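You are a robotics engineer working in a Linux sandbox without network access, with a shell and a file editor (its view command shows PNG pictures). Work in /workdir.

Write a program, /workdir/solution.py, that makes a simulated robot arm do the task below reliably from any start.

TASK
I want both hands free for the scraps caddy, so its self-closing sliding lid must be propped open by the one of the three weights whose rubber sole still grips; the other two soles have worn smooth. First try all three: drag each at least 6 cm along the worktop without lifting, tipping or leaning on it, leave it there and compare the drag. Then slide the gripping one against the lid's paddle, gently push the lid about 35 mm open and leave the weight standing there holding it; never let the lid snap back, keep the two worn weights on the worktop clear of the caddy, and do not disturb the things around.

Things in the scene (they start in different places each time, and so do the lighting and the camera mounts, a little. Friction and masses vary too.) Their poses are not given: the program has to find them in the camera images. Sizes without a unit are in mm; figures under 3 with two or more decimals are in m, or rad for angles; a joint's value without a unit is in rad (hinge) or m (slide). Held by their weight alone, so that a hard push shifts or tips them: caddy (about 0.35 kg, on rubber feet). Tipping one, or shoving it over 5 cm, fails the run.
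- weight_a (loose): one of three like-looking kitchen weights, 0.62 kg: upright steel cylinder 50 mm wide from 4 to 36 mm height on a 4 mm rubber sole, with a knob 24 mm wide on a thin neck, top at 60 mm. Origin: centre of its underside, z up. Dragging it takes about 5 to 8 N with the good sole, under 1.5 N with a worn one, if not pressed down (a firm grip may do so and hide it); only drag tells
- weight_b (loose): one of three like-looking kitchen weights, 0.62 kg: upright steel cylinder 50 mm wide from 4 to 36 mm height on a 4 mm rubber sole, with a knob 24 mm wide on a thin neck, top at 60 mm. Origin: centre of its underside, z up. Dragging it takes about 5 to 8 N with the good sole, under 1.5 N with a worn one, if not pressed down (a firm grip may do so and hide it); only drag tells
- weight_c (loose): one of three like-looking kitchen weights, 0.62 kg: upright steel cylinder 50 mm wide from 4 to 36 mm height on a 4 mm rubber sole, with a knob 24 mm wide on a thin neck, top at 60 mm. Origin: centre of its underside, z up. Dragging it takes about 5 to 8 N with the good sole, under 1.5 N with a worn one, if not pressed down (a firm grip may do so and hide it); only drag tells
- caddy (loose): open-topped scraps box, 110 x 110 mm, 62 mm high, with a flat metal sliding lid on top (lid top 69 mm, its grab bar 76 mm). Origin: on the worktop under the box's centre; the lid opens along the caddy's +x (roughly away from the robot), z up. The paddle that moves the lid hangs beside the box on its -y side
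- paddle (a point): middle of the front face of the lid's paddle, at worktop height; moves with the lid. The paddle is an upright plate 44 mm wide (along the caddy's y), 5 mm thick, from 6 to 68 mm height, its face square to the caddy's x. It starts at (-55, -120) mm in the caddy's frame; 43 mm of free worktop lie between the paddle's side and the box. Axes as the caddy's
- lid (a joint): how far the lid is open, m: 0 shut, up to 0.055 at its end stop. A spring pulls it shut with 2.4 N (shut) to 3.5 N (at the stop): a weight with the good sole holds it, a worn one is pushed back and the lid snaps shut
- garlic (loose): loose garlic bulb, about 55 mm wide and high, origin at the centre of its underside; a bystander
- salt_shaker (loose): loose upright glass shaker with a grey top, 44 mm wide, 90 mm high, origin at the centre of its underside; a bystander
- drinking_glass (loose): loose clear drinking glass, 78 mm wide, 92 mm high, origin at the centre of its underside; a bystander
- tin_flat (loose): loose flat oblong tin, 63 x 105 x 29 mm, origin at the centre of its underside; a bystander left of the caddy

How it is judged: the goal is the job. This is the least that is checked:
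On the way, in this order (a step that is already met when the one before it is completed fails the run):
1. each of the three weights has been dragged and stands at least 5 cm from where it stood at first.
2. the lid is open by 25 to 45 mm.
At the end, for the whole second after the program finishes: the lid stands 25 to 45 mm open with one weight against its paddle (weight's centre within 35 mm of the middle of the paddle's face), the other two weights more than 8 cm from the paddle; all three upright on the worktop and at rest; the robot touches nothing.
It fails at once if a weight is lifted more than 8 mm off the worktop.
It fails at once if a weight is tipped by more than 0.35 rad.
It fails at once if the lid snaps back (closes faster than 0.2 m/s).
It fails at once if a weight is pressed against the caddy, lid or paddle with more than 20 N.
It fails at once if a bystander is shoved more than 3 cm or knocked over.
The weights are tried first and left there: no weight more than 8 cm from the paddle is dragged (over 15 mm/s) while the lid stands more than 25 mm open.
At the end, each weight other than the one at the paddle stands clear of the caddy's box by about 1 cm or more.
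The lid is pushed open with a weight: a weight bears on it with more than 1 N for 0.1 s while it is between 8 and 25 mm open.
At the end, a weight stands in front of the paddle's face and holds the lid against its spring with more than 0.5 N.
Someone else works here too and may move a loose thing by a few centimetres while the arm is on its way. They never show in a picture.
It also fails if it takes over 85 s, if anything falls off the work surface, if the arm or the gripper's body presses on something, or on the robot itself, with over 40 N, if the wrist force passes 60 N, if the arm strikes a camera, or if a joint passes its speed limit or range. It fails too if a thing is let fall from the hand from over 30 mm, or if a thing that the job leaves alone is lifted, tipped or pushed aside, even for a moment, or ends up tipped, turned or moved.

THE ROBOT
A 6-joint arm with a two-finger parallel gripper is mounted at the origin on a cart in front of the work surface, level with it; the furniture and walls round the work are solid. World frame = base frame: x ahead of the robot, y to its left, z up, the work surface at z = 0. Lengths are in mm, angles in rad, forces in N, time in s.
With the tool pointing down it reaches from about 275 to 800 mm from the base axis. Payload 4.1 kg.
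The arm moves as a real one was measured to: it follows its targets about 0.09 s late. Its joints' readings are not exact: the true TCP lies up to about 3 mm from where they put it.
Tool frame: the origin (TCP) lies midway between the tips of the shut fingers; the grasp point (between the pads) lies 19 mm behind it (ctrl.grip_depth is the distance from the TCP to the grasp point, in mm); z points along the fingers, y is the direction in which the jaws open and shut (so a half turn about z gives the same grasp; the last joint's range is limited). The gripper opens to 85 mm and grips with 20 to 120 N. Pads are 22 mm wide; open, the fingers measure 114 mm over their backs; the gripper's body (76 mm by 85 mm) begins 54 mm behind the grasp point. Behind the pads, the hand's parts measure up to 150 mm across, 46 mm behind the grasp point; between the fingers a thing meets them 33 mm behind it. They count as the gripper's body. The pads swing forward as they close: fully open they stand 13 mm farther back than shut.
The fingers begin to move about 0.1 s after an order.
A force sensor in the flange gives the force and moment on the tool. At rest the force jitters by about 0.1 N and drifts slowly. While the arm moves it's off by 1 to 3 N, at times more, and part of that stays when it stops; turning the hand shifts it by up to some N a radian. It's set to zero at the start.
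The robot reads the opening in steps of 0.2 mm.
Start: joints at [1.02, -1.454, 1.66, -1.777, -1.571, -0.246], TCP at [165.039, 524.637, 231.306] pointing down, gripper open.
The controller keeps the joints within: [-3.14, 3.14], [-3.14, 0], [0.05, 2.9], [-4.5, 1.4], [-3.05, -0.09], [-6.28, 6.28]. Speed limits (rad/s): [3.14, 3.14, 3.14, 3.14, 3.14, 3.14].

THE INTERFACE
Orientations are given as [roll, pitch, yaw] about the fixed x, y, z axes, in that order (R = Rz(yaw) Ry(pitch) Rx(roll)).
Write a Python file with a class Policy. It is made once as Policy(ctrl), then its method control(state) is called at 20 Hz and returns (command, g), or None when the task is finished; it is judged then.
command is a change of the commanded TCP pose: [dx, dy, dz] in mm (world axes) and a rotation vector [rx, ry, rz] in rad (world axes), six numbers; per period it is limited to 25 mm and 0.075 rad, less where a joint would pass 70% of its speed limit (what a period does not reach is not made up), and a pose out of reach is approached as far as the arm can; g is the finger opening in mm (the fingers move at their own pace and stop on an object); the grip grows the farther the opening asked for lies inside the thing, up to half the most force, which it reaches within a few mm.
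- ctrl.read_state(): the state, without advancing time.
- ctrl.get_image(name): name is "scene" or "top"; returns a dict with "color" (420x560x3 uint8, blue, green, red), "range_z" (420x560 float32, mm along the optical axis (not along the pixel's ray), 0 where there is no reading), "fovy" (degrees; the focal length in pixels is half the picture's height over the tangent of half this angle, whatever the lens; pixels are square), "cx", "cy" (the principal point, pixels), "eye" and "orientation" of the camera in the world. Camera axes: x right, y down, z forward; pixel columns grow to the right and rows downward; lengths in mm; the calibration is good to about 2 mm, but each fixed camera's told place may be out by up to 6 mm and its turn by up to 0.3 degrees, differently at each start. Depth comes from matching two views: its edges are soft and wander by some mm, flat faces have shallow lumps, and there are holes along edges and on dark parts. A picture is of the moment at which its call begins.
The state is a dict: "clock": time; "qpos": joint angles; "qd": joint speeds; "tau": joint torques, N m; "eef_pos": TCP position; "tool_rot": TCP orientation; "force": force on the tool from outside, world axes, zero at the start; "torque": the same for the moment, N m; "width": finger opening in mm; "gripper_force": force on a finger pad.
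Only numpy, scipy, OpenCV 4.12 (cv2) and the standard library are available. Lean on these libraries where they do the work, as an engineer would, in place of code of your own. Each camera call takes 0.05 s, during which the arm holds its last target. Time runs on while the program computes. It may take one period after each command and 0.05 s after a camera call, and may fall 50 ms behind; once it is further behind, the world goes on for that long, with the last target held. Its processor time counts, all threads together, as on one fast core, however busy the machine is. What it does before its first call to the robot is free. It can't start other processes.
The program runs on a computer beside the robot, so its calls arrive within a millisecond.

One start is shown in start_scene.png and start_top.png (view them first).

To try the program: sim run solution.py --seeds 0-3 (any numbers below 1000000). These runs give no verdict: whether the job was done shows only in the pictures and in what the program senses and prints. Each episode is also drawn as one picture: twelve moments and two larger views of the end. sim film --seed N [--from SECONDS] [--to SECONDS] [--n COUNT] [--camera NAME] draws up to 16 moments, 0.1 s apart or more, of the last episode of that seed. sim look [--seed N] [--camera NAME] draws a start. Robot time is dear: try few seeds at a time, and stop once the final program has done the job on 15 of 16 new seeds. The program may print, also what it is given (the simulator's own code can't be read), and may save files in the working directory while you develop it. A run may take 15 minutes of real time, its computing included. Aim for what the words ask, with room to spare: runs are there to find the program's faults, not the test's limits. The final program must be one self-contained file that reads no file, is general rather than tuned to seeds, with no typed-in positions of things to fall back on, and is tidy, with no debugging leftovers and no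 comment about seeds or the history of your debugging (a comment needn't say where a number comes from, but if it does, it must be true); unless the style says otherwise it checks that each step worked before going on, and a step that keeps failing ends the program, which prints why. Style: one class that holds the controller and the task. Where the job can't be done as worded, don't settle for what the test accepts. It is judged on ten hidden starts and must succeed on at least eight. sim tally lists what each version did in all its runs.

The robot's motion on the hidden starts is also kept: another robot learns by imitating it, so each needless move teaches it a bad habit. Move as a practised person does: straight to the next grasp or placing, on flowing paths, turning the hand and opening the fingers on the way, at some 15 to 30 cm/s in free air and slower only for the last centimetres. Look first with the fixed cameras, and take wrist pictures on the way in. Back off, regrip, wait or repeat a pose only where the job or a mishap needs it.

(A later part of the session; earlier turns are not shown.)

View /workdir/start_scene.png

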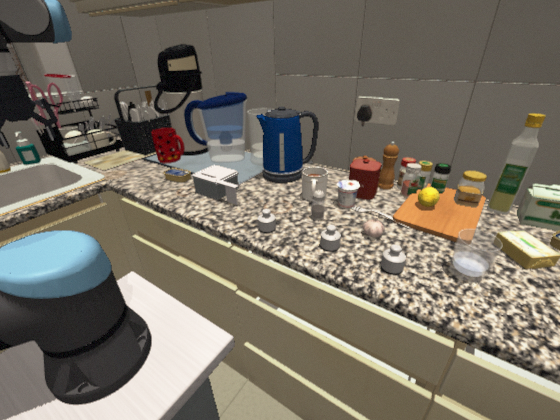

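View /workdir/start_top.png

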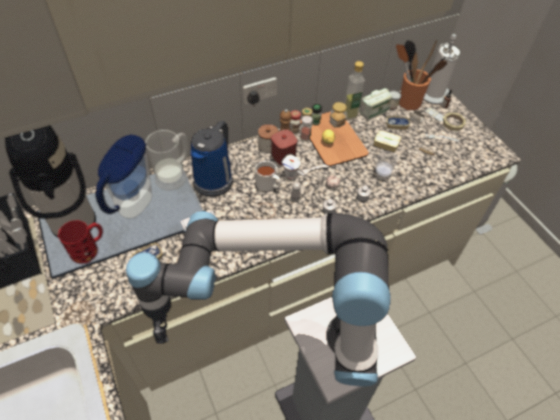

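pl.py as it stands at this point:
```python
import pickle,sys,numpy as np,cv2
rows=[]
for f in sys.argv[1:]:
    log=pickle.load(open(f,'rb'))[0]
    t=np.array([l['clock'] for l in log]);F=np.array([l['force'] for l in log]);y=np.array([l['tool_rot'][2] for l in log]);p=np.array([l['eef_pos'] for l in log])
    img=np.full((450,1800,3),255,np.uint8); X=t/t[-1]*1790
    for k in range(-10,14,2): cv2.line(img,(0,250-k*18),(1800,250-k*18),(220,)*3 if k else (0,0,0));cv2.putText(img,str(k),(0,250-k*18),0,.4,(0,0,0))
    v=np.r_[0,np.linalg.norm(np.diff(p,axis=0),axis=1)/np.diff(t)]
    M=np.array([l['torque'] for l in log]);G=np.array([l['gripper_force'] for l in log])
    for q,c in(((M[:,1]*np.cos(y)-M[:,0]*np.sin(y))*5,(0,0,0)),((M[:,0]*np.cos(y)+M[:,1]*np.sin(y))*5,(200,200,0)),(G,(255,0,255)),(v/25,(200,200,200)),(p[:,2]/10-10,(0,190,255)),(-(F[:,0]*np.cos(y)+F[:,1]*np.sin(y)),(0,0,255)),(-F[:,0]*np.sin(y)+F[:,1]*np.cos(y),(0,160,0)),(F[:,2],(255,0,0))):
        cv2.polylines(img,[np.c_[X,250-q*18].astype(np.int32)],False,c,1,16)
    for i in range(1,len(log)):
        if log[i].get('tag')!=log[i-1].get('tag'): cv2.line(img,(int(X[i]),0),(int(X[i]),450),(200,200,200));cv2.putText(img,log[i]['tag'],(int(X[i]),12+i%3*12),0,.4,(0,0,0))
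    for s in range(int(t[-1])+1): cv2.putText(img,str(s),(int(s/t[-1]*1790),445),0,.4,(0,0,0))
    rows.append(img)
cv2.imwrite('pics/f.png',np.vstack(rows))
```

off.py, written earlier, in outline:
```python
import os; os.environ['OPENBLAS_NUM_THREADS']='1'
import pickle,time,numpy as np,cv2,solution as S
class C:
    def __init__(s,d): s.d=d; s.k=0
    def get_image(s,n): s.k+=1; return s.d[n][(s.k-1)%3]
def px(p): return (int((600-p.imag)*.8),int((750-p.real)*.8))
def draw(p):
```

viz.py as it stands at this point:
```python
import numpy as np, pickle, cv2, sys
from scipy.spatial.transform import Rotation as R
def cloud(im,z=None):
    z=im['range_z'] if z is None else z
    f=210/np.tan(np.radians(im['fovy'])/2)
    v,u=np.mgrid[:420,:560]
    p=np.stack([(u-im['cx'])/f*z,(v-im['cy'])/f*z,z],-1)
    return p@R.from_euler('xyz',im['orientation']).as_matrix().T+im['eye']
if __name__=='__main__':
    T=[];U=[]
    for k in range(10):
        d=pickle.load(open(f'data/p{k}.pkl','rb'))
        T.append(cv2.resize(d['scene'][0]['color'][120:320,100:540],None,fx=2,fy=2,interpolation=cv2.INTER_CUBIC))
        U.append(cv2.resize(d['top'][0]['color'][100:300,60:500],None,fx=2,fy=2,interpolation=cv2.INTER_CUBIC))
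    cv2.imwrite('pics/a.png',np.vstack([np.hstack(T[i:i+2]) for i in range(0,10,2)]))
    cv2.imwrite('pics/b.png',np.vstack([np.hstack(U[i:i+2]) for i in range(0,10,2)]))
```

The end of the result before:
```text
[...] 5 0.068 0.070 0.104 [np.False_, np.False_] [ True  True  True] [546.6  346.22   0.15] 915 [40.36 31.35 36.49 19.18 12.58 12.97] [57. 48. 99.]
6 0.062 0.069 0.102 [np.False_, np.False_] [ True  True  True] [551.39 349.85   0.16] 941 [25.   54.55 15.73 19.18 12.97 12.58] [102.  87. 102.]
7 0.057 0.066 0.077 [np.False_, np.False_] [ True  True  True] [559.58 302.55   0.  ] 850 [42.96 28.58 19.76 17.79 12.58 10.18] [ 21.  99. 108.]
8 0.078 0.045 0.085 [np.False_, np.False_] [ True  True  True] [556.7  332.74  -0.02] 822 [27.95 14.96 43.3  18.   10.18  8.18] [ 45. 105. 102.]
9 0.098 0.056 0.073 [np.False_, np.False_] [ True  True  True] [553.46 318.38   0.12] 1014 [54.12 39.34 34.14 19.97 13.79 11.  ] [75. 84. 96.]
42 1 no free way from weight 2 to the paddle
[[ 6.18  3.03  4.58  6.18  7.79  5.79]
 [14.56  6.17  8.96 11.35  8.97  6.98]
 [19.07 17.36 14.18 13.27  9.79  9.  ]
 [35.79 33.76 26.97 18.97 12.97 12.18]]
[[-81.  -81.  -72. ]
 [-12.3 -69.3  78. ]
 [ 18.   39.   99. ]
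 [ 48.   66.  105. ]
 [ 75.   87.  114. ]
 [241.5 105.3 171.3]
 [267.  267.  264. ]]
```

```bash
cd /workdir; rm -f data/r_*; sim run dbg.py --seeds 0-3; python3 pl.py data/r_*
```

View /workdir/pics/f.png

```text
seed 0: ran (27.35 s)
  peaks (forces smoothed over 0.04 s; joint_speed as a share of its limit): {'wrist_N': 11.37, 'joint_speed': 0.47}
  printed:
      look t=2.6 False [1 1 1] [481. -12.j 502.-182.j 487.-371.j] [544.9  318.5    0.16] lid 0.0 []
    Weight 1 drags with 2.1 N
      look t=7.5 False [1 1 1] [500. +54.j 503.-183.j 487.-371.j] [544.9  318.4    0.16] lid 0.0 [4.2+6.j]
    Weight 2 drags with 5.0 N
      look t=10.9 False [1 1 1] [500. +53.j 498.-253.j 488.-371.j] [545.   318.24   0.15] lid 0.0 [4.2+6.j  5. +1.8j]
    Weight 3 drags with 2.2 N
      look t=14.8 False [1 1 1] [500. +53.j 497.-253.j 420.-403.j] [544.98 318.28   0.15] lid 0.0 [4.2+6.j  5. +1.8j 4.8+2.j ]
      look t=18.1 False [0 0 1] [500. +53.j 428. +14.j 420.-404.j] [545.1  318.5    0.15] lid 0.0 [4.2+6.j  5. +1.8j 4.8+2.j ]
      touch 0.41678362868258034 lid 35.0
      look t=22.8 True [1 1 1] [499. +54.j 520.+190.j 421.-404.j] [549.15 322.7    0.27] lid 18.2 [4.2+6.j  5. +1.8j 4.8+2.j  4.4+6.j ]
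      look t=23.1 False [1 1 1] [499. +54.j 519.+189.j 420.-403.j] [549.33 321.94   0.26] lid 16.8 [4.2+6.j  5. +1.8j 4.8+2.j  4.4+6.j ]
      touch None lid 34.99999999999995
      look t=26.0 True [1 1 1] [499. +52.j 536.+193.j 420.-403.j] [547.47 315.95   0.33] lid 28.4 [4.2+6.j  5. +1.8j 4.8+2.j  4.4+6.j  4.9+5.8j]
    Done: weight 2 holds the lid 28 mm open
    data/r_85.9.pkl
seed 1: ran (21.85 s)
  peaks (forces smoothed over 0.04 s; joint_speed as a share of its limit): {'wrist_N': 7.17, 'joint_speed': 0.48}
  printed:
      look t=2.6 False [1 1 1] [494. -10.j 513.-194.j 506.-347.j] [553.2  325.24   0.15] lid 0.0 []
    Weight 1 drags with 1.9 N
      look t=6.3 False [1 1 1] [503. +61.j 513.-195.j 507.-348.j] [553.05 325.55   0.15] lid 0.0 [-1.+3.9j]
    Weight 2 drags with 3.6 N
      look t=9.9 False [1 1 1] [503. +62.j 496.-119.j 506.-347.j] [553.03 325.39   0.15] lid 0.0 [-1. +3.9j  0.2+2.2j]
    Weight 3 drags with 1.8 N
      look t=13.2 False [1 1 1] [504. +60.j 496.-119.j 480.-275.j] [553.03 325.84   0.15] lid 0.0 [-1. +3.9j  0.2+2.2j -1.3+1.2j]
      look t=15.6 False [0 0 1] [504. +60.j 437. +21.j 481.-276.j] [552.97 325.78   0.15] lid 0.0 [-1. +3.9j  0.2+2.2j -1.3+1.2j]
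      touch 3.28176697698313 lid 34.999999999999986
      look t=20.5 False [1 1 1] [503. +62.j 528.+200.j 481.-276.j] [554.15 324.25   0.17] lid 32.4 [-1. +3.9j  0.2+2.2j -1.3+1.2j  1.2+3.2j]
    Done: weight 2 holds the lid 32 mm open
    data/r_69.7.pkl
seed 2: ran (28.8 s)
  peaks (forces smoothed over 0.04 s; joint_speed as a share of its limit): {'wrist_N': 10.38, 'joint_speed': 0.58}; upsets: ['weight_a was moved 19 mm at 6.9 s']
  printed:
      look t=2.8 False [1 1 1] [505. -16.j 508.-187.j 490.-359.j] [544.87 266.22   0.05] lid 0.0 []
    Weight 1 drags with 4.5 N
      look t=5.8 False [1 1 1] [490. -86.j 508.-188.j 490.-359.j] [545.08 266.22   0.04] lid 0.0 [2.3-4.2j]
    Weight 2 drags with 2.1 N
    Weight 3 stands 20 mm from where it was
      look t=9.9 True [1 1 1] [490. -86.j 504.-261.j 507.-369.j] [545.11 266.23   0.04] lid 0.0 [2.3-4.2j 2.7-5.5j]
      look t=10.6 False [1 1 1] [490. -86.j 504.-261.j 507.-369.j] [544.99 266.15   0.04] lid 0.0 [2.3-4.2j 2.7-5.5j]
    Weight 3 drags with 1.8 N
      look t=14.3 False [1 1 1] [490. -86.j 503.-261.j 422.-327.j] [544.92 266.26   0.04] lid 0.0 [2.3-4.2j 2.7-5.5j 3.1-4.8j]
      look t=15.9 False [0 1 1] [473. -37.j 504.-262.j 423.-327.j] [545.04 266.29   0.04] lid 0.0 [2.3-4.2j 2.7-5.5j 3.1-4.8j]
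      touch 1.9504671366271626 lid 35.00000000000001
      look t=21.1 True [1 1 1] [506.+143.j 503.-260.j 423.-328.j] [554.39 273.04   0.22] lid 6.8 [2.3-4.2j 2.7-5.5j 3.1-4.8j 4.2-3.2j]
      look t=21.5 False [1 1 1] [506.+143.j 503.-261.j 422.-327.j] [554.51 273.12   0.23] lid 0.0 [2.3-4.2j 2.7-5.5j 3.1-4.8j 4.2-3.2j]
      touch None lid 17.50000000000004
      look t=24.1 False [1 1 1] [519.+144.j 504.-261.j 423.-327.j] [554.59 273.87   0.25] lid 11.6 [2.3-4.2j 2.7-5.5j 3.1-4.8j 4.2-3.2j 4.1-3.j ]
      look t=24.4 False [1 1 1] [518.+145.j 504.-261.j 423.-327.j] [554.75 272.84   0.25] lid 11.8 [2.3-4.2j 2.7-5.5j 3.1-4.8j 4.2-3.2j 4.1-3.j ]
      touch None lid 35.0
      look t=27.4 False [1 1 1] [541.+148.j 503.-261.j 422.-327.j] [555.09 271.41   0.29] lid 28.4 [2.3-4.2j 2.7-5.5j 3.1-4.8j 4.2-3.2j 4.1-3.j  2.7-2.4j]
    Done: weight 1 holds the lid 28 mm open
    data/r_90.6.pkl
seed 3: ran (25.0 s)
  peaks (forces smoothed over 0.04 s; joint_speed as a share of its limit): {'wrist_N': 16.12, 'joint_speed': 0.49}; upsets: ['weight_a was moved 25 mm at 2.2 s']
  printed:
    Weight 2 stands 25 mm from where it was
      look t=2.8 True [1 1 1] [498. -32.j 433.-169.j 446.-367.j] [559.74 325.52   0.  ] lid 0.0 []
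      look t=3.4 False [1 1 1] [498. -33.j 434.-169.j 446.-367.j] [559.51 325.34   0.  ] lid 0.0 []
    Weight 1 drags with 4.7 N
      look t=6.9 False [1 1 1] [499. +42.j 434.-170.j 446.-367.j] [559.69 325.42  -0.  ] lid 0.0 [2.6+1.4j]
    Weight 2 drags with 2.1 N
      look t=10.6 False [1 1 1] [498. +41.j 497.-127.j 446.-366.j] [559.61 325.58   0.  ] lid 0.0 [2.6+1.4j 2.7-0.4j]
    Weight 3 drags with 1.8 N
      look t=14.5 False [1 1 1] [499. +42.j 496.-126.j 440.-290.j] [559.46 325.26   0.  ] lid 0.0 [2.6+1.4j 2.7-0.4j 1.4-0.8j]
      touch -5.60096500404825 lid 35.00000000000002
      look t=20.8 False [1 1 1] [507.+205.j 496.-126.j 439.-290.j] [560.1  326.13   0.01] lid 23.1 [2.6+1.4j 2.7-0.4j 1.4-0.8j 4.4+0.6j]
      look t=21.0 False [1 1 1] [506.+204.j 496.-126.j 439.-290.j] [559.43 324.74   0.01] lid 23.6 [2.6+1.4j 2.7-0.4j 1.4-0.8j 4.4+0.6j]
      touch None lid 35.00000000000005
      look t=23.6 False [1 1 1] [514.+203.j 497.-127.j 439.-290.j] [560.84 324.88   0.  ] lid 30.9 [2.6+1.4j 2.7-0.4j 1.4-0.8j 4.4+0.6j 3.9+1.9j]
    Done: weight 1 holds the lid 31 mm open
    data/r_81.0.pkl
seed 0 drawn, picture: /workdir/pics/film_16_0.png
seed 1 drawn, picture: /workdir/pics/film_16_1.png
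seed 2 drawn, picture: /workdir/pics/film_16_2.png
seed 3 drawn, picture: /workdir/pics/film_16_3.png
4 run
```

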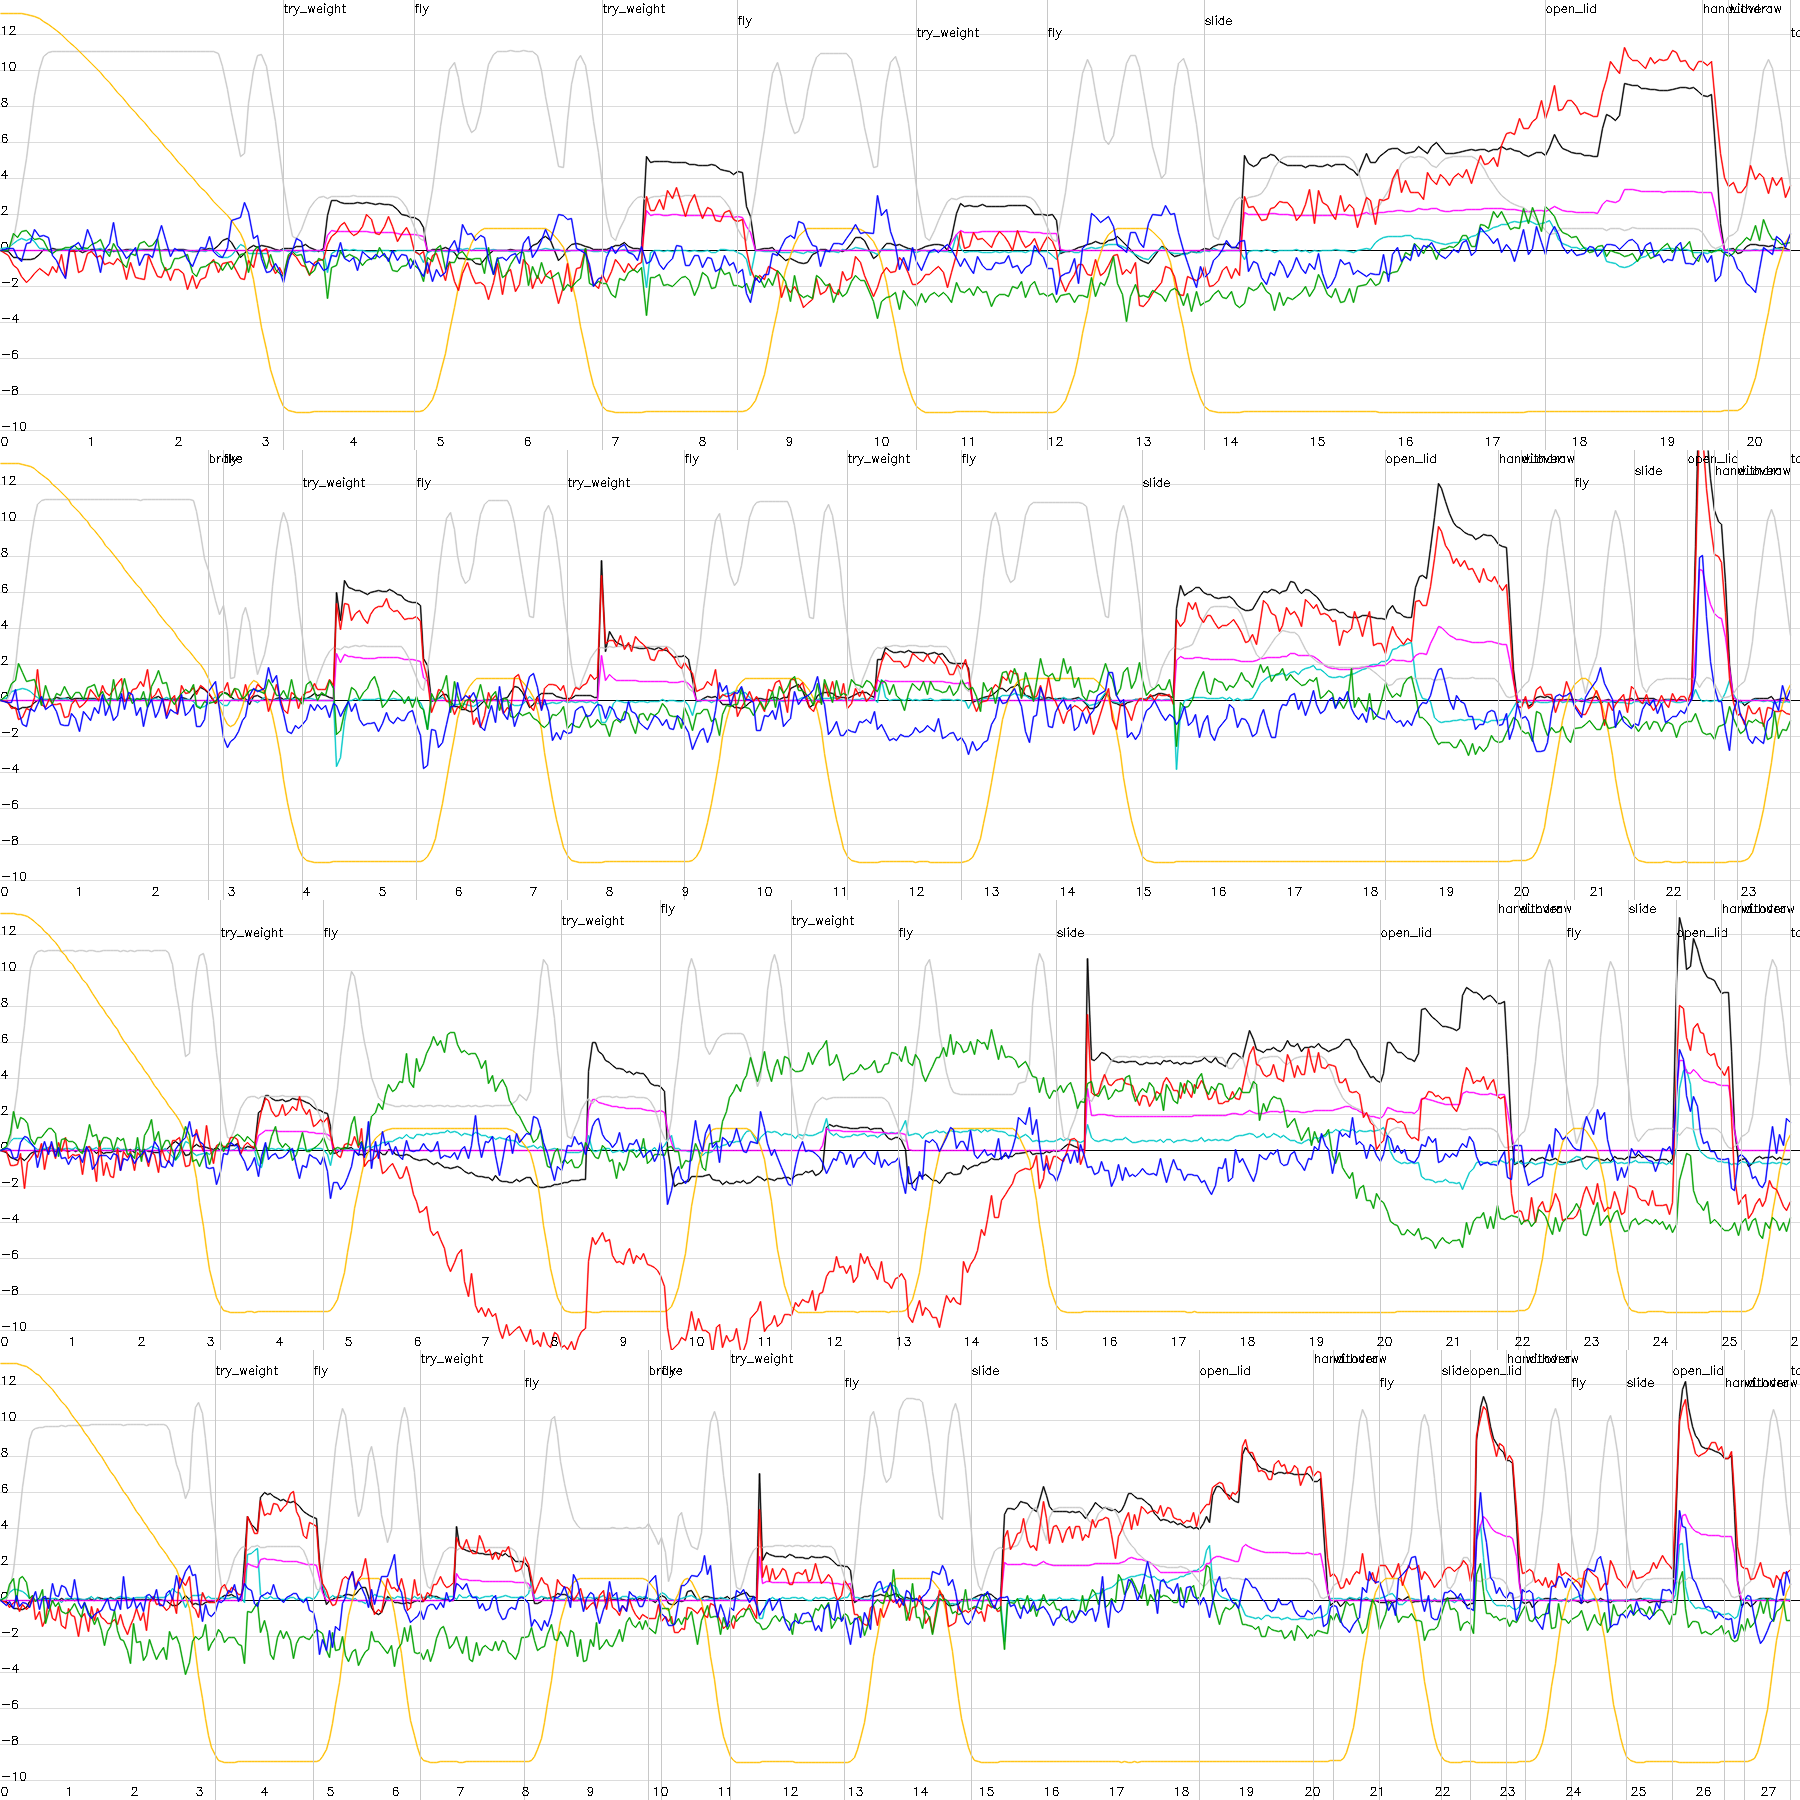

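```bash
cd /workdir; cat > det.py <<'E'
import pickle,sys,numpy as np
np.set_printoptions(precision=2,suppress=True,linewidth=200,floatmode='fixed')
for f in sys.argv[1:]:
    log=pickle.load(open(f,'rb'))[0]; print(f)
    i=[k for k,l in enumerate(log) if l['tag']=='open_lid'][0]; j=[k for k,l in enumerate(log) if l['tag']=='hand_over'][0]
    z=log[j+10]['torque']
    for l in log[i-10:j+8:2]:
        y=l['tool_rot'][2];M=(l['torque']-z)
        print('%.2f'%l['clock'],l['eef_pos'],'zc %.2f yaw %.2f load %.2f lat %.2f Mz %.3f Fz %.2f g %.2f'%(l['cmd'][2],y,(M[1]*np.cos(y)-M[0]*np.sin(y))*4,(M[0]*np.cos(y)+M[1]*np.sin(y))*4,M[2],l['force'][2],l['gripper_force']))
E
python3 det.py data/r_85.9.pkl data/r_90.6.pkl data/r_69.7.pkl; sim film --seed 2 --from 18 --to 20.4 --n 6 --camera top; sim film --seed 2 --from 18 --to 20.4 --n 6
```

```text
data/r_85.9.pkl
19.55 [437.19 160.47   9.81] zc 10.06 yaw 0.74 load 4.92 lat 1.57 Mz 0.087 Fz 0.90 g 2.43
19.65 [438.51 166.49   9.85] zc 10.13 yaw 0.61 load 4.72 lat 1.59 Mz 0.087 Fz 1.80 g 2.33
19.75 [440.02 171.94   9.88] zc 10.17 yaw 0.48 load 4.26 lat 1.55 Mz 0.077 Fz 0.46 g 2.14
19.85 [441.79 176.76   9.92] zc 10.19 yaw 0.36 load 3.80 lat 1.45 Mz 0.083 Fz -0.45 g 1.95
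19.95 [443.56 180.40   9.96] zc 10.23 yaw 0.26 load 3.57 lat 1.43 Mz 0.074 Fz 0.14 g 1.84
20.05 [444.96 182.85   9.99] zc 10.24 yaw 0.19 load 3.35 lat 1.48 Mz 0.058 Fz -0.65 g 1.76
20.15 [446.49 184.12   9.97] zc 10.28 yaw 0.16 load 5.14 lat 1.20 Mz 0.050 Fz 0.80 g 2.33
20.25 [449.25 184.57   9.98] zc 10.32 yaw 0.16 load 4.90 lat 0.15 Mz 0.013 Fz -0.14 g 2.21
20.35 [452.25 184.99  10.03] zc 10.35 yaw 0.15 load 4.69 lat -0.03 Mz 0.007 Fz -0.19 g 2.12
20.45 [455.22 185.42  10.05] zc 10.37 yaw 0.15 load 4.44 lat -0.02 Mz 0.010 Fz -0.54 g 2.08
20.55 [458.21 185.87  10.08] zc 10.38 yaw 0.15 load 4.32 lat -0.03 Mz -0.003 Fz -0.70 g 2.05
20.65 [461.02 186.29  10.01] zc 10.40 yaw 0.15 load 6.61 lat -0.62 Mz -0.044 Fz 0.28 g 2.87
20.75 [463.96 186.69  10.02] zc 10.45 yaw 0.15 load 6.49 lat -0.75 Mz -0.023 Fz 0.76 g 2.79
20.85 [466.95 187.15  10.06] zc 10.49 yaw 0.15 load 6.16 lat -0.88 Mz -0.039 Fz 0.62 g 2.67
20.95 [469.93 187.60  10.11] zc 10.50 yaw 0.15 load 5.89 lat -0.84 Mz -0.042 Fz -0.56 g 2.57
21.05 [472.88 188.07  10.12] zc 10.52 yaw 0.15 load 5.83 lat -0.90 Mz -0.027 Fz -0.44 g 2.55
21.15 [475.86 188.51  10.13] zc 10.54 yaw 0.15 load 5.69 lat -0.92 Mz -0.045 Fz -0.38 g 2.52
21.25 [478.78 188.94  10.12] zc 10.58 yaw 0.15 load 7.26 lat -1.18 Mz -0.039 Fz 0.35 g 3.14
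21.35 [481.63 189.43  10.11] zc 10.62 yaw 0.15 load 7.52 lat -0.43 Mz 0.003 Fz 0.75 g 3.21
21.45 [484.57 189.92  10.13] zc 10.65 yaw 0.15 load 7.37 lat 0.01 Mz 0.008 Fz -0.38 g 3.15
21.55 [487.55 190.40  10.16] zc 10.65 yaw 0.15 load 7.07 lat 0.01 Mz 0.001 Fz -0.76 g 3.09
21.65 [490.49 190.86  10.16] zc 10.66 yaw 0.15 load 7.25 lat -0.02 Mz 0.027 Fz -0.78 g 3.13
21.75 [493.11 191.25  10.19] zc 10.66 yaw 0.15 load 6.89 lat 0.05 Mz 0.005 Fz -0.84 g 3.04
21.85 [493.98 191.37  10.19] zc 10.66 yaw 0.15 load 6.99 lat 0.02 Mz 0.009 Fz -0.11 g 3.08
21.95 [493.61 191.29  10.28] zc 10.66 yaw 0.15 load 1.12 lat 0.20 Mz 0.013 Fz -1.61 g 0.89
22.05 [492.38 191.04  10.59] zc 10.83 yaw 0.15 load -0.16 lat 0.04 Mz 0.005 Fz 0.22 g 0.00
data/r_90.6.pkl
17.90 [422.94 116.09  10.10] zc 10.28 yaw 0.62 load 3.51 lat 0.72 Mz 0.067 Fz 0.71 g 1.53
18.00 [423.01 120.64  10.11] zc 10.31 yaw 0.50 load 3.50 lat 0.88 Mz 0.098 Fz 0.39 g 1.53
18.10 [423.76 125.19  10.13] zc 10.34 yaw 0.37 load 3.37 lat 1.00 Mz 0.062 Fz -0.33 g 1.53
18.20 [425.15 129.41  10.13] zc 10.36 yaw 0.25 load 3.20 lat 1.07 Mz 0.063 Fz 0.72 g 1.55
18.30 [426.89 132.75  10.17] zc 10.39 yaw 0.15 load 3.16 lat 1.26 Mz 0.072 Fz 0.18 g 1.59
18.40 [428.43 134.98  10.18] zc 10.41 yaw 0.08 load 3.11 lat 1.35 Mz 0.049 Fz -0.33 g 1.59
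18.50 [430.11 136.10  10.17] zc 10.42 yaw 0.05 load 3.68 lat 2.18 Mz 0.092 Fz -0.26 g 2.02
18.60 [432.94 136.32  10.20] zc 10.42 yaw 0.04 load 4.62 lat 0.86 Mz 0.024 Fz -0.15 g 2.29
18.70 [435.88 136.32  10.17] zc 10.48 yaw 0.04 load 5.02 lat 0.16 Mz 0.011 Fz 1.32 g 2.42
18.80 [438.87 136.43  10.21] zc 10.51 yaw 0.04 load 4.71 lat 0.01 Mz 0.004 Fz 0.64 g 2.28
18.90 [441.89 136.54  10.24] zc 10.53 yaw 0.04 load 4.43 lat 0.03 Mz 0.011 Fz -0.15 g 2.19
19.00 [444.89 136.68  10.26] zc 10.53 yaw 0.04 load 4.32 lat -0.05 Mz 0.005 Fz -0.48 g 2.15
19.10 [447.71 136.76  10.20] zc 10.58 yaw 0.04 load 6.77 lat -0.71 Mz -0.061 Fz 1.17 g 3.06
19.20 [450.73 136.88  10.24] zc 10.62 yaw 0.04 load 6.28 lat -0.80 Mz -0.059 Fz 0.69 g 2.89
19.30 [453.72 136.99  10.25] zc 10.66 yaw 0.04 load 5.94 lat -0.83 Mz -0.021 Fz 0.44 g 2.74
19.40 [456.73 137.12  10.29] zc 10.67 yaw 0.04 load 5.76 lat -0.74 Mz -0.038 Fz -0.16 g 2.66
19.50 [459.74 137.25  10.31] zc 10.67 yaw 0.04 load 5.67 lat -0.82 Mz -0.041 Fz -0.63 g 2.62
19.60 [462.74 137.37  10.32] zc 10.68 yaw 0.04 load 5.62 lat -0.82 Mz -0.039 Fz 0.07 g 2.63
19.70 [465.73 137.49  10.33] zc 10.69 yaw 0.04 load 5.61 lat -0.86 Mz -0.052 Fz -0.23 g 2.63
19.80 [468.73 137.62  10.34] zc 10.71 yaw 0.04 load 5.59 lat -0.91 Mz -0.031 Fz -0.05 g 2.61
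19.90 [471.74 137.76  10.35] zc 10.70 yaw 0.04 load 5.54 lat -0.92 Mz -0.031 Fz -0.80 g 2.59
20.00 [474.73 137.86  10.34] zc 10.69 yaw 0.04 load 5.57 lat -0.86 Mz -0.042 Fz -0.93 g 2.60
20.10 [477.67 138.00  10.34] zc 10.69 yaw 0.04 load 5.45 lat -0.92 Mz -0.046 Fz -0.67 g 2.59
20.20 [479.60 138.07  10.35] zc 10.69 yaw 0.04 load 5.26 lat -0.80 Mz -0.060 Fz -0.58 g 2.55
20.30 [479.66 138.08  10.36] zc 10.69 yaw 0.04 load 3.12 lat -0.77 Mz -0.020 Fz -1.48 g 1.73
20.40 [478.96 138.02  10.62] zc 10.69 yaw 0.04 load -0.27 lat 0.03 Mz -0.019 Fz -0.41 g 0.00
20.50 [476.82 137.97  10.68] zc 12.71 yaw 0.04 load -0.05 lat 0.05 Mz 0.003 Fz -0.37 g 0.00
data/r_69.7.pkl
17.20 [435.82 166.17   9.98] zc 10.22 yaw 0.73 load 4.46 lat 1.08 Mz 0.065 Fz -0.15 g 2.30
17.30 [437.78 172.69   9.97] zc 10.25 yaw 0.60 load 4.39 lat 1.19 Mz 0.053 Fz 0.05 g 2.26
17.40 [439.99 178.51   9.99] zc 10.27 yaw 0.47 load 4.23 lat 1.18 Mz 0.042 Fz 0.32 g 2.20
17.50 [442.44 183.54  10.06] zc 10.31 yaw 0.35 load 4.00 lat 1.27 Mz 0.050 Fz -0.26 g 2.12
17.60 [444.72 187.30  10.09] zc 10.35 yaw 0.25 load 4.18 lat 1.12 Mz 0.061 Fz 1.29 g 2.20
17.70 [446.50 189.78  10.12] zc 10.38 yaw 0.18 load 4.06 lat 1.24 Mz 0.053 Fz -0.24 g 2.13
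17.80 [448.23 191.06  10.12] zc 10.44 yaw 0.15 load 4.99 lat 0.93 Mz 0.027 Fz 1.30 g 2.43
17.90 [451.07 191.53  10.16] zc 10.48 yaw 0.15 load 4.39 lat 0.31 Mz 0.001 Fz 0.21 g 2.19
18.00 [454.04 191.92  10.20] zc 10.50 yaw 0.15 load 4.18 lat 0.14 Mz -0.019 Fz 0.05 g 2.11
18.10 [457.00 192.36  10.21] zc 10.52 yaw 0.15 load 4.14 lat 0.03 Mz 0.004 Fz -0.27 g 2.09
18.20 [459.97 192.80  10.23] zc 10.54 yaw 0.15 load 4.04 lat 0.05 Mz -0.023 Fz 0.17 g 2.07
18.30 [462.95 193.24  10.25] zc 10.56 yaw 0.15 load 4.04 lat 0.03 Mz -0.022 Fz -0.37 g 2.05
18.40 [465.78 193.64  10.19] zc 10.59 yaw 0.15 load 5.89 lat -0.50 Mz -0.045 Fz 0.28 g 2.75
18.50 [468.75 194.05  10.22] zc 10.62 yaw 0.15 load 5.64 lat -0.58 Mz -0.052 Fz 0.24 g 2.66
18.60 [471.62 194.47  10.20] zc 10.65 yaw 0.15 load 7.25 lat -0.79 Mz -0.057 Fz 0.30 g 3.38
18.70 [474.56 194.93  10.23] zc 10.69 yaw 0.15 load 7.17 lat -0.64 Mz -0.027 Fz 0.57 g 3.33
18.80 [477.51 195.39  10.24] zc 10.72 yaw 0.15 load 7.03 lat -0.31 Mz -0.025 Fz -0.30 g 3.27
18.90 [480.45 195.86  10.26] zc 10.75 yaw 0.15 load 6.99 lat -0.10 Mz -0.021 Fz 0.40 g 3.25
19.00 [483.43 196.31  10.29] zc 10.77 yaw 0.15 load 6.93 lat -0.03 Mz -0.009 Fz -0.25 g 3.22
19.10 [486.37 196.78  10.29] zc 10.77 yaw 0.15 load 6.97 lat 0.06 Mz -0.017 Fz -0.51 g 3.23
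19.20 [489.34 197.20  10.29] zc 10.79 yaw 0.15 load 7.06 lat -0.01 Mz 0.004 Fz 0.20 g 3.26
19.30 [492.29 197.64  10.30] zc 10.81 yaw 0.15 load 7.08 lat 0.02 Mz -0.025 Fz -0.77 g 3.26
19.40 [495.25 198.08  10.32] zc 10.81 yaw 0.15 load 7.08 lat -0.11 Mz -0.009 Fz -0.78 g 3.24
19.50 [497.88 198.45  10.33] zc 10.82 yaw 0.15 load 6.71 lat -0.11 Mz -0.015 Fz -0.14 g 3.18
19.60 [498.77 198.58  10.33] zc 10.82 yaw 0.15 load 6.79 lat -0.05 Mz -0.020 Fz -0.29 g 3.20
19.70 [498.42 198.50  10.46] zc 10.82 yaw 0.15 load 1.06 lat 0.07 Mz -0.032 Fz -1.39 g 0.94
19.80 [497.14 198.28  10.73] zc 10.99 yaw 0.15 load -0.12 lat 0.06 Mz -0.022 Fz -0.15 g 0.00
picture: /workdir/pics/part_1_2.png
picture: /workdir/pics/part_2_2.png
```

View /workdir/pics/part_1_2.png

View /workdir/pics/part_2_2.png

View /workdir/pics/film_16_2.png

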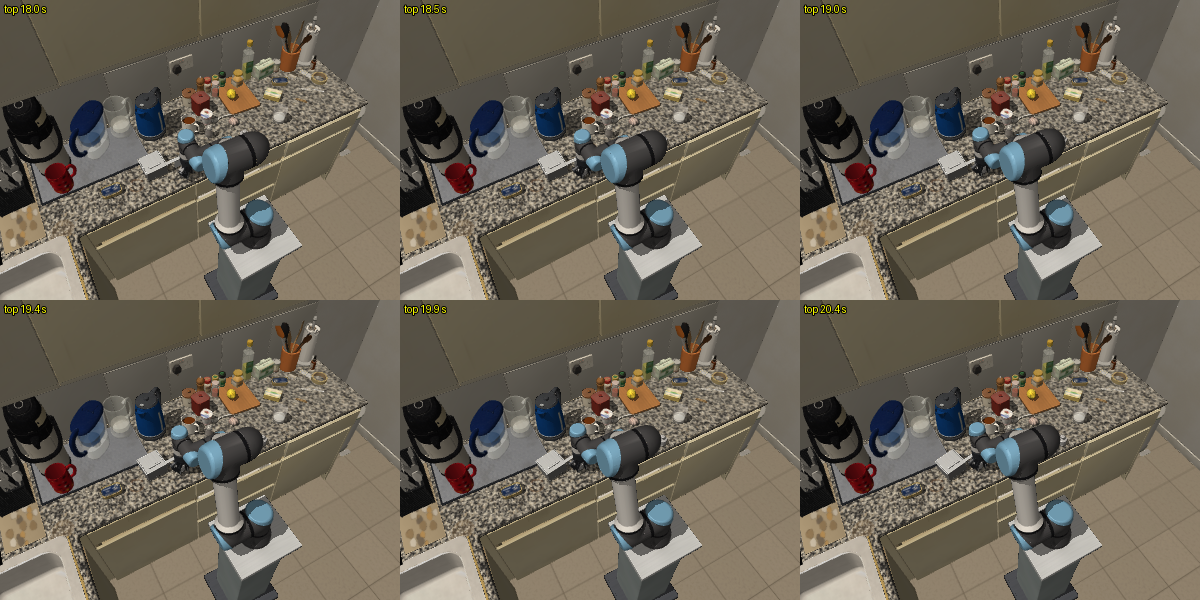

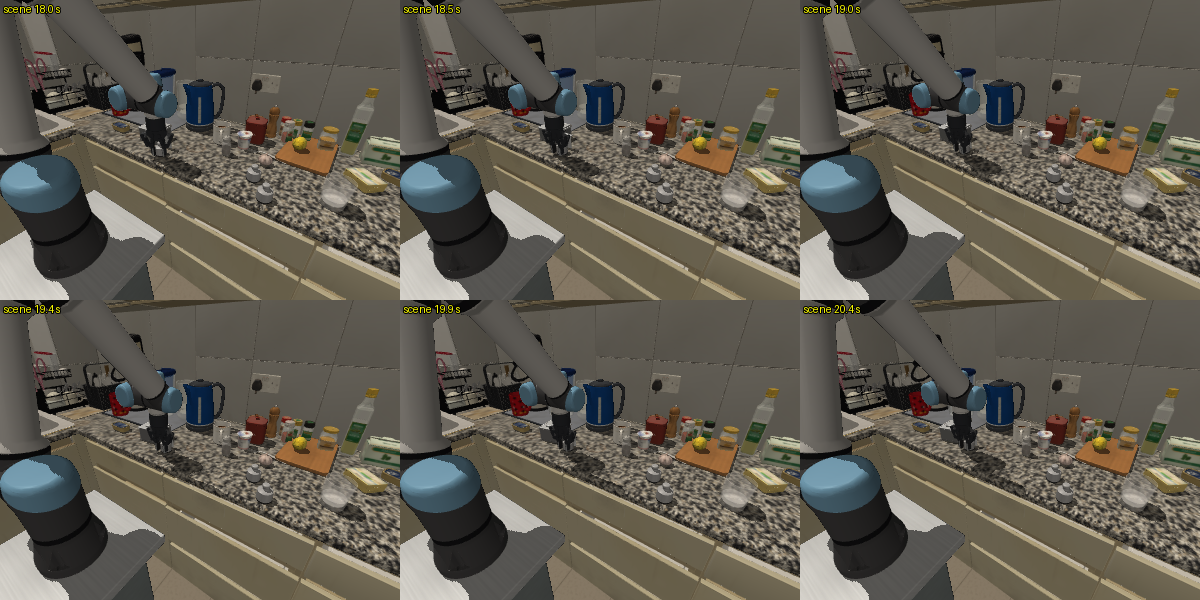

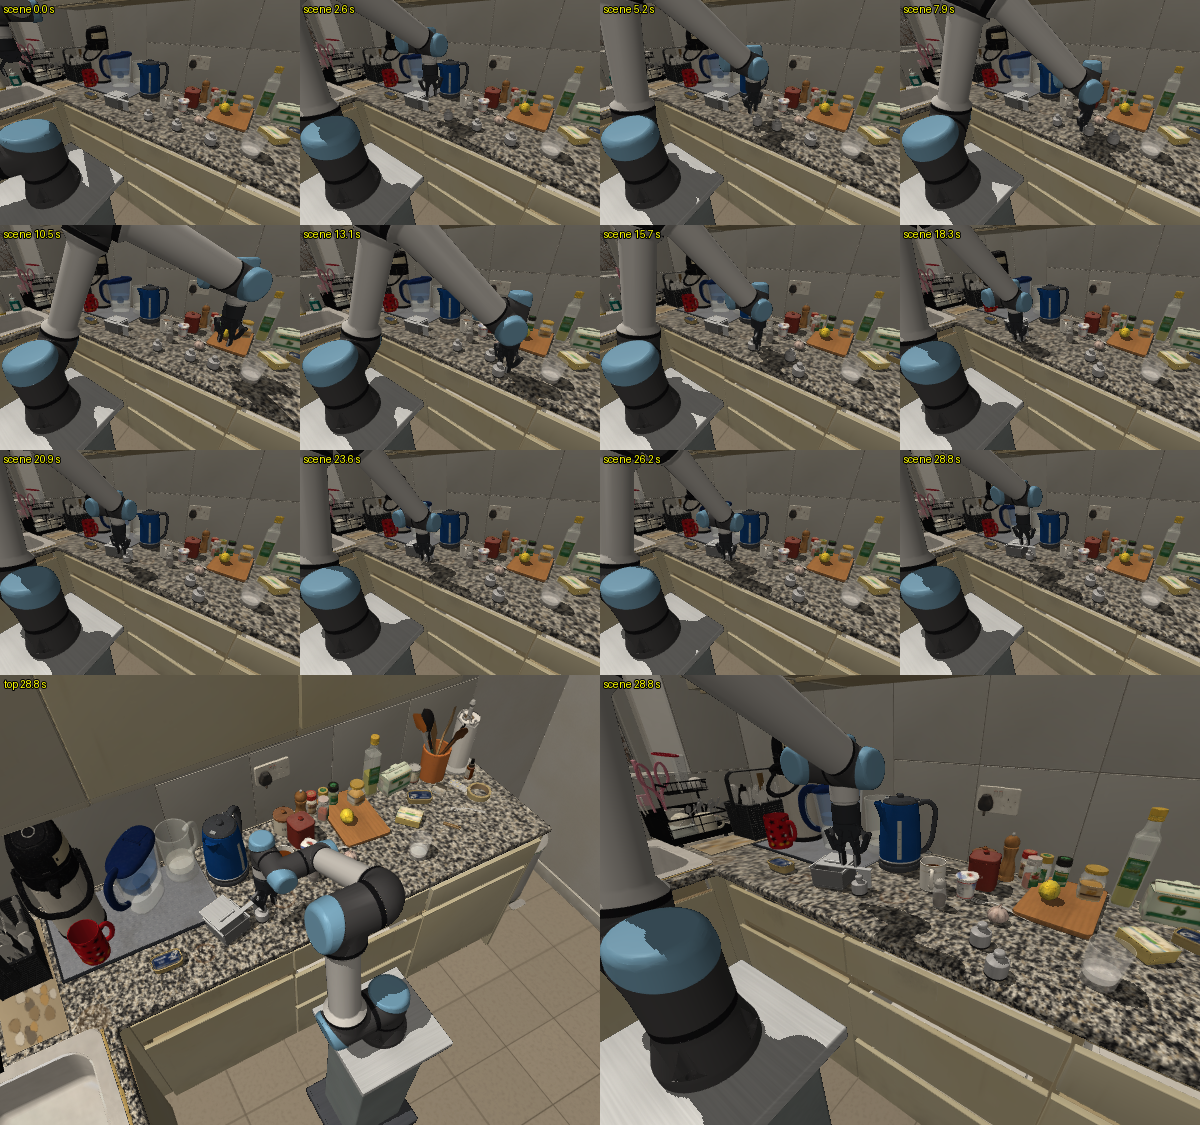

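```bash
cd /workdir; cat > mat.py <<'E'
from off import *
import glob,sys
from scipy.spatial.transform import Rotation as R
from viz import cloud
def ortho(im,src,z,pl):
    x,y=np.meshgrid(np.arange(800,440,-.75),np.arange(480,100,-.75),indexing='ij')
    P=np.stack([x,y,z+pl[0]*x+pl[1]*y+pl[2]],-1); q=(P-im['eye'])@R.from_euler('xyz',im['orientation']).as_matrix();f=210/np.tan(np.radians(im['fovy'])/2)
    return cv2.remap(src,np.float32(q[...,0]/q[...,2]*f+im['cx']),np.float32(q[...,1]/q[...,2]*f+im['cy']),cv2.INTER_LINEAR)
T=[]
for k in (0,4,6):
    d=pickle.load(open(f'data/p{k}.pkl','rb')); p=S.Policy(C(d)); p.state=d['st']; p.survey(); im=d['scene'][0]
    P=cloud(im,np.median([i['range_z'] for i in d['scene']],0)); h=P[...,2]-P[...,:2]@p.plane[:2]-p.plane[2]
    row=[ortho(im,im['color'],3,p.plane),ortho(im,cv2.applyColorMap(np.uint8(np.clip((h+4)*16,0,255)),cv2.COLORMAP_TURBO),3,p.plane),ortho(d['top'][0],d['top'][0]['color'],3,[0,0,0])]
    for r in row:
        cv2.polylines(r,[np.int32([[(480-q.imag)/.75,(800-q.real)/.75] for q in p.on_caddy(np.array([-55-142j,-55+55j,55+55j,55-55j,-55-55j]))])],False,(255,0,255))
        cv2.line(r,(0,240),(600,240),(0,0,255))
    T.append(np.hstack(row))
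cv2.imwrite('pics/a.png',np.vstack(T))
cv2.imwrite('pics/b.png',np.vstack([np.hstack([cv2.resize(cv2.imread(f'pics/film_16_{k+j}.png')[860:980,140:320],None,fx=5,fy=5,interpolation=2) for k in (0,1)]) for j in(0,2)]))
E
python3 mat.py
```

View /workdir/pics/a.png

View /workdir/pics/b.png

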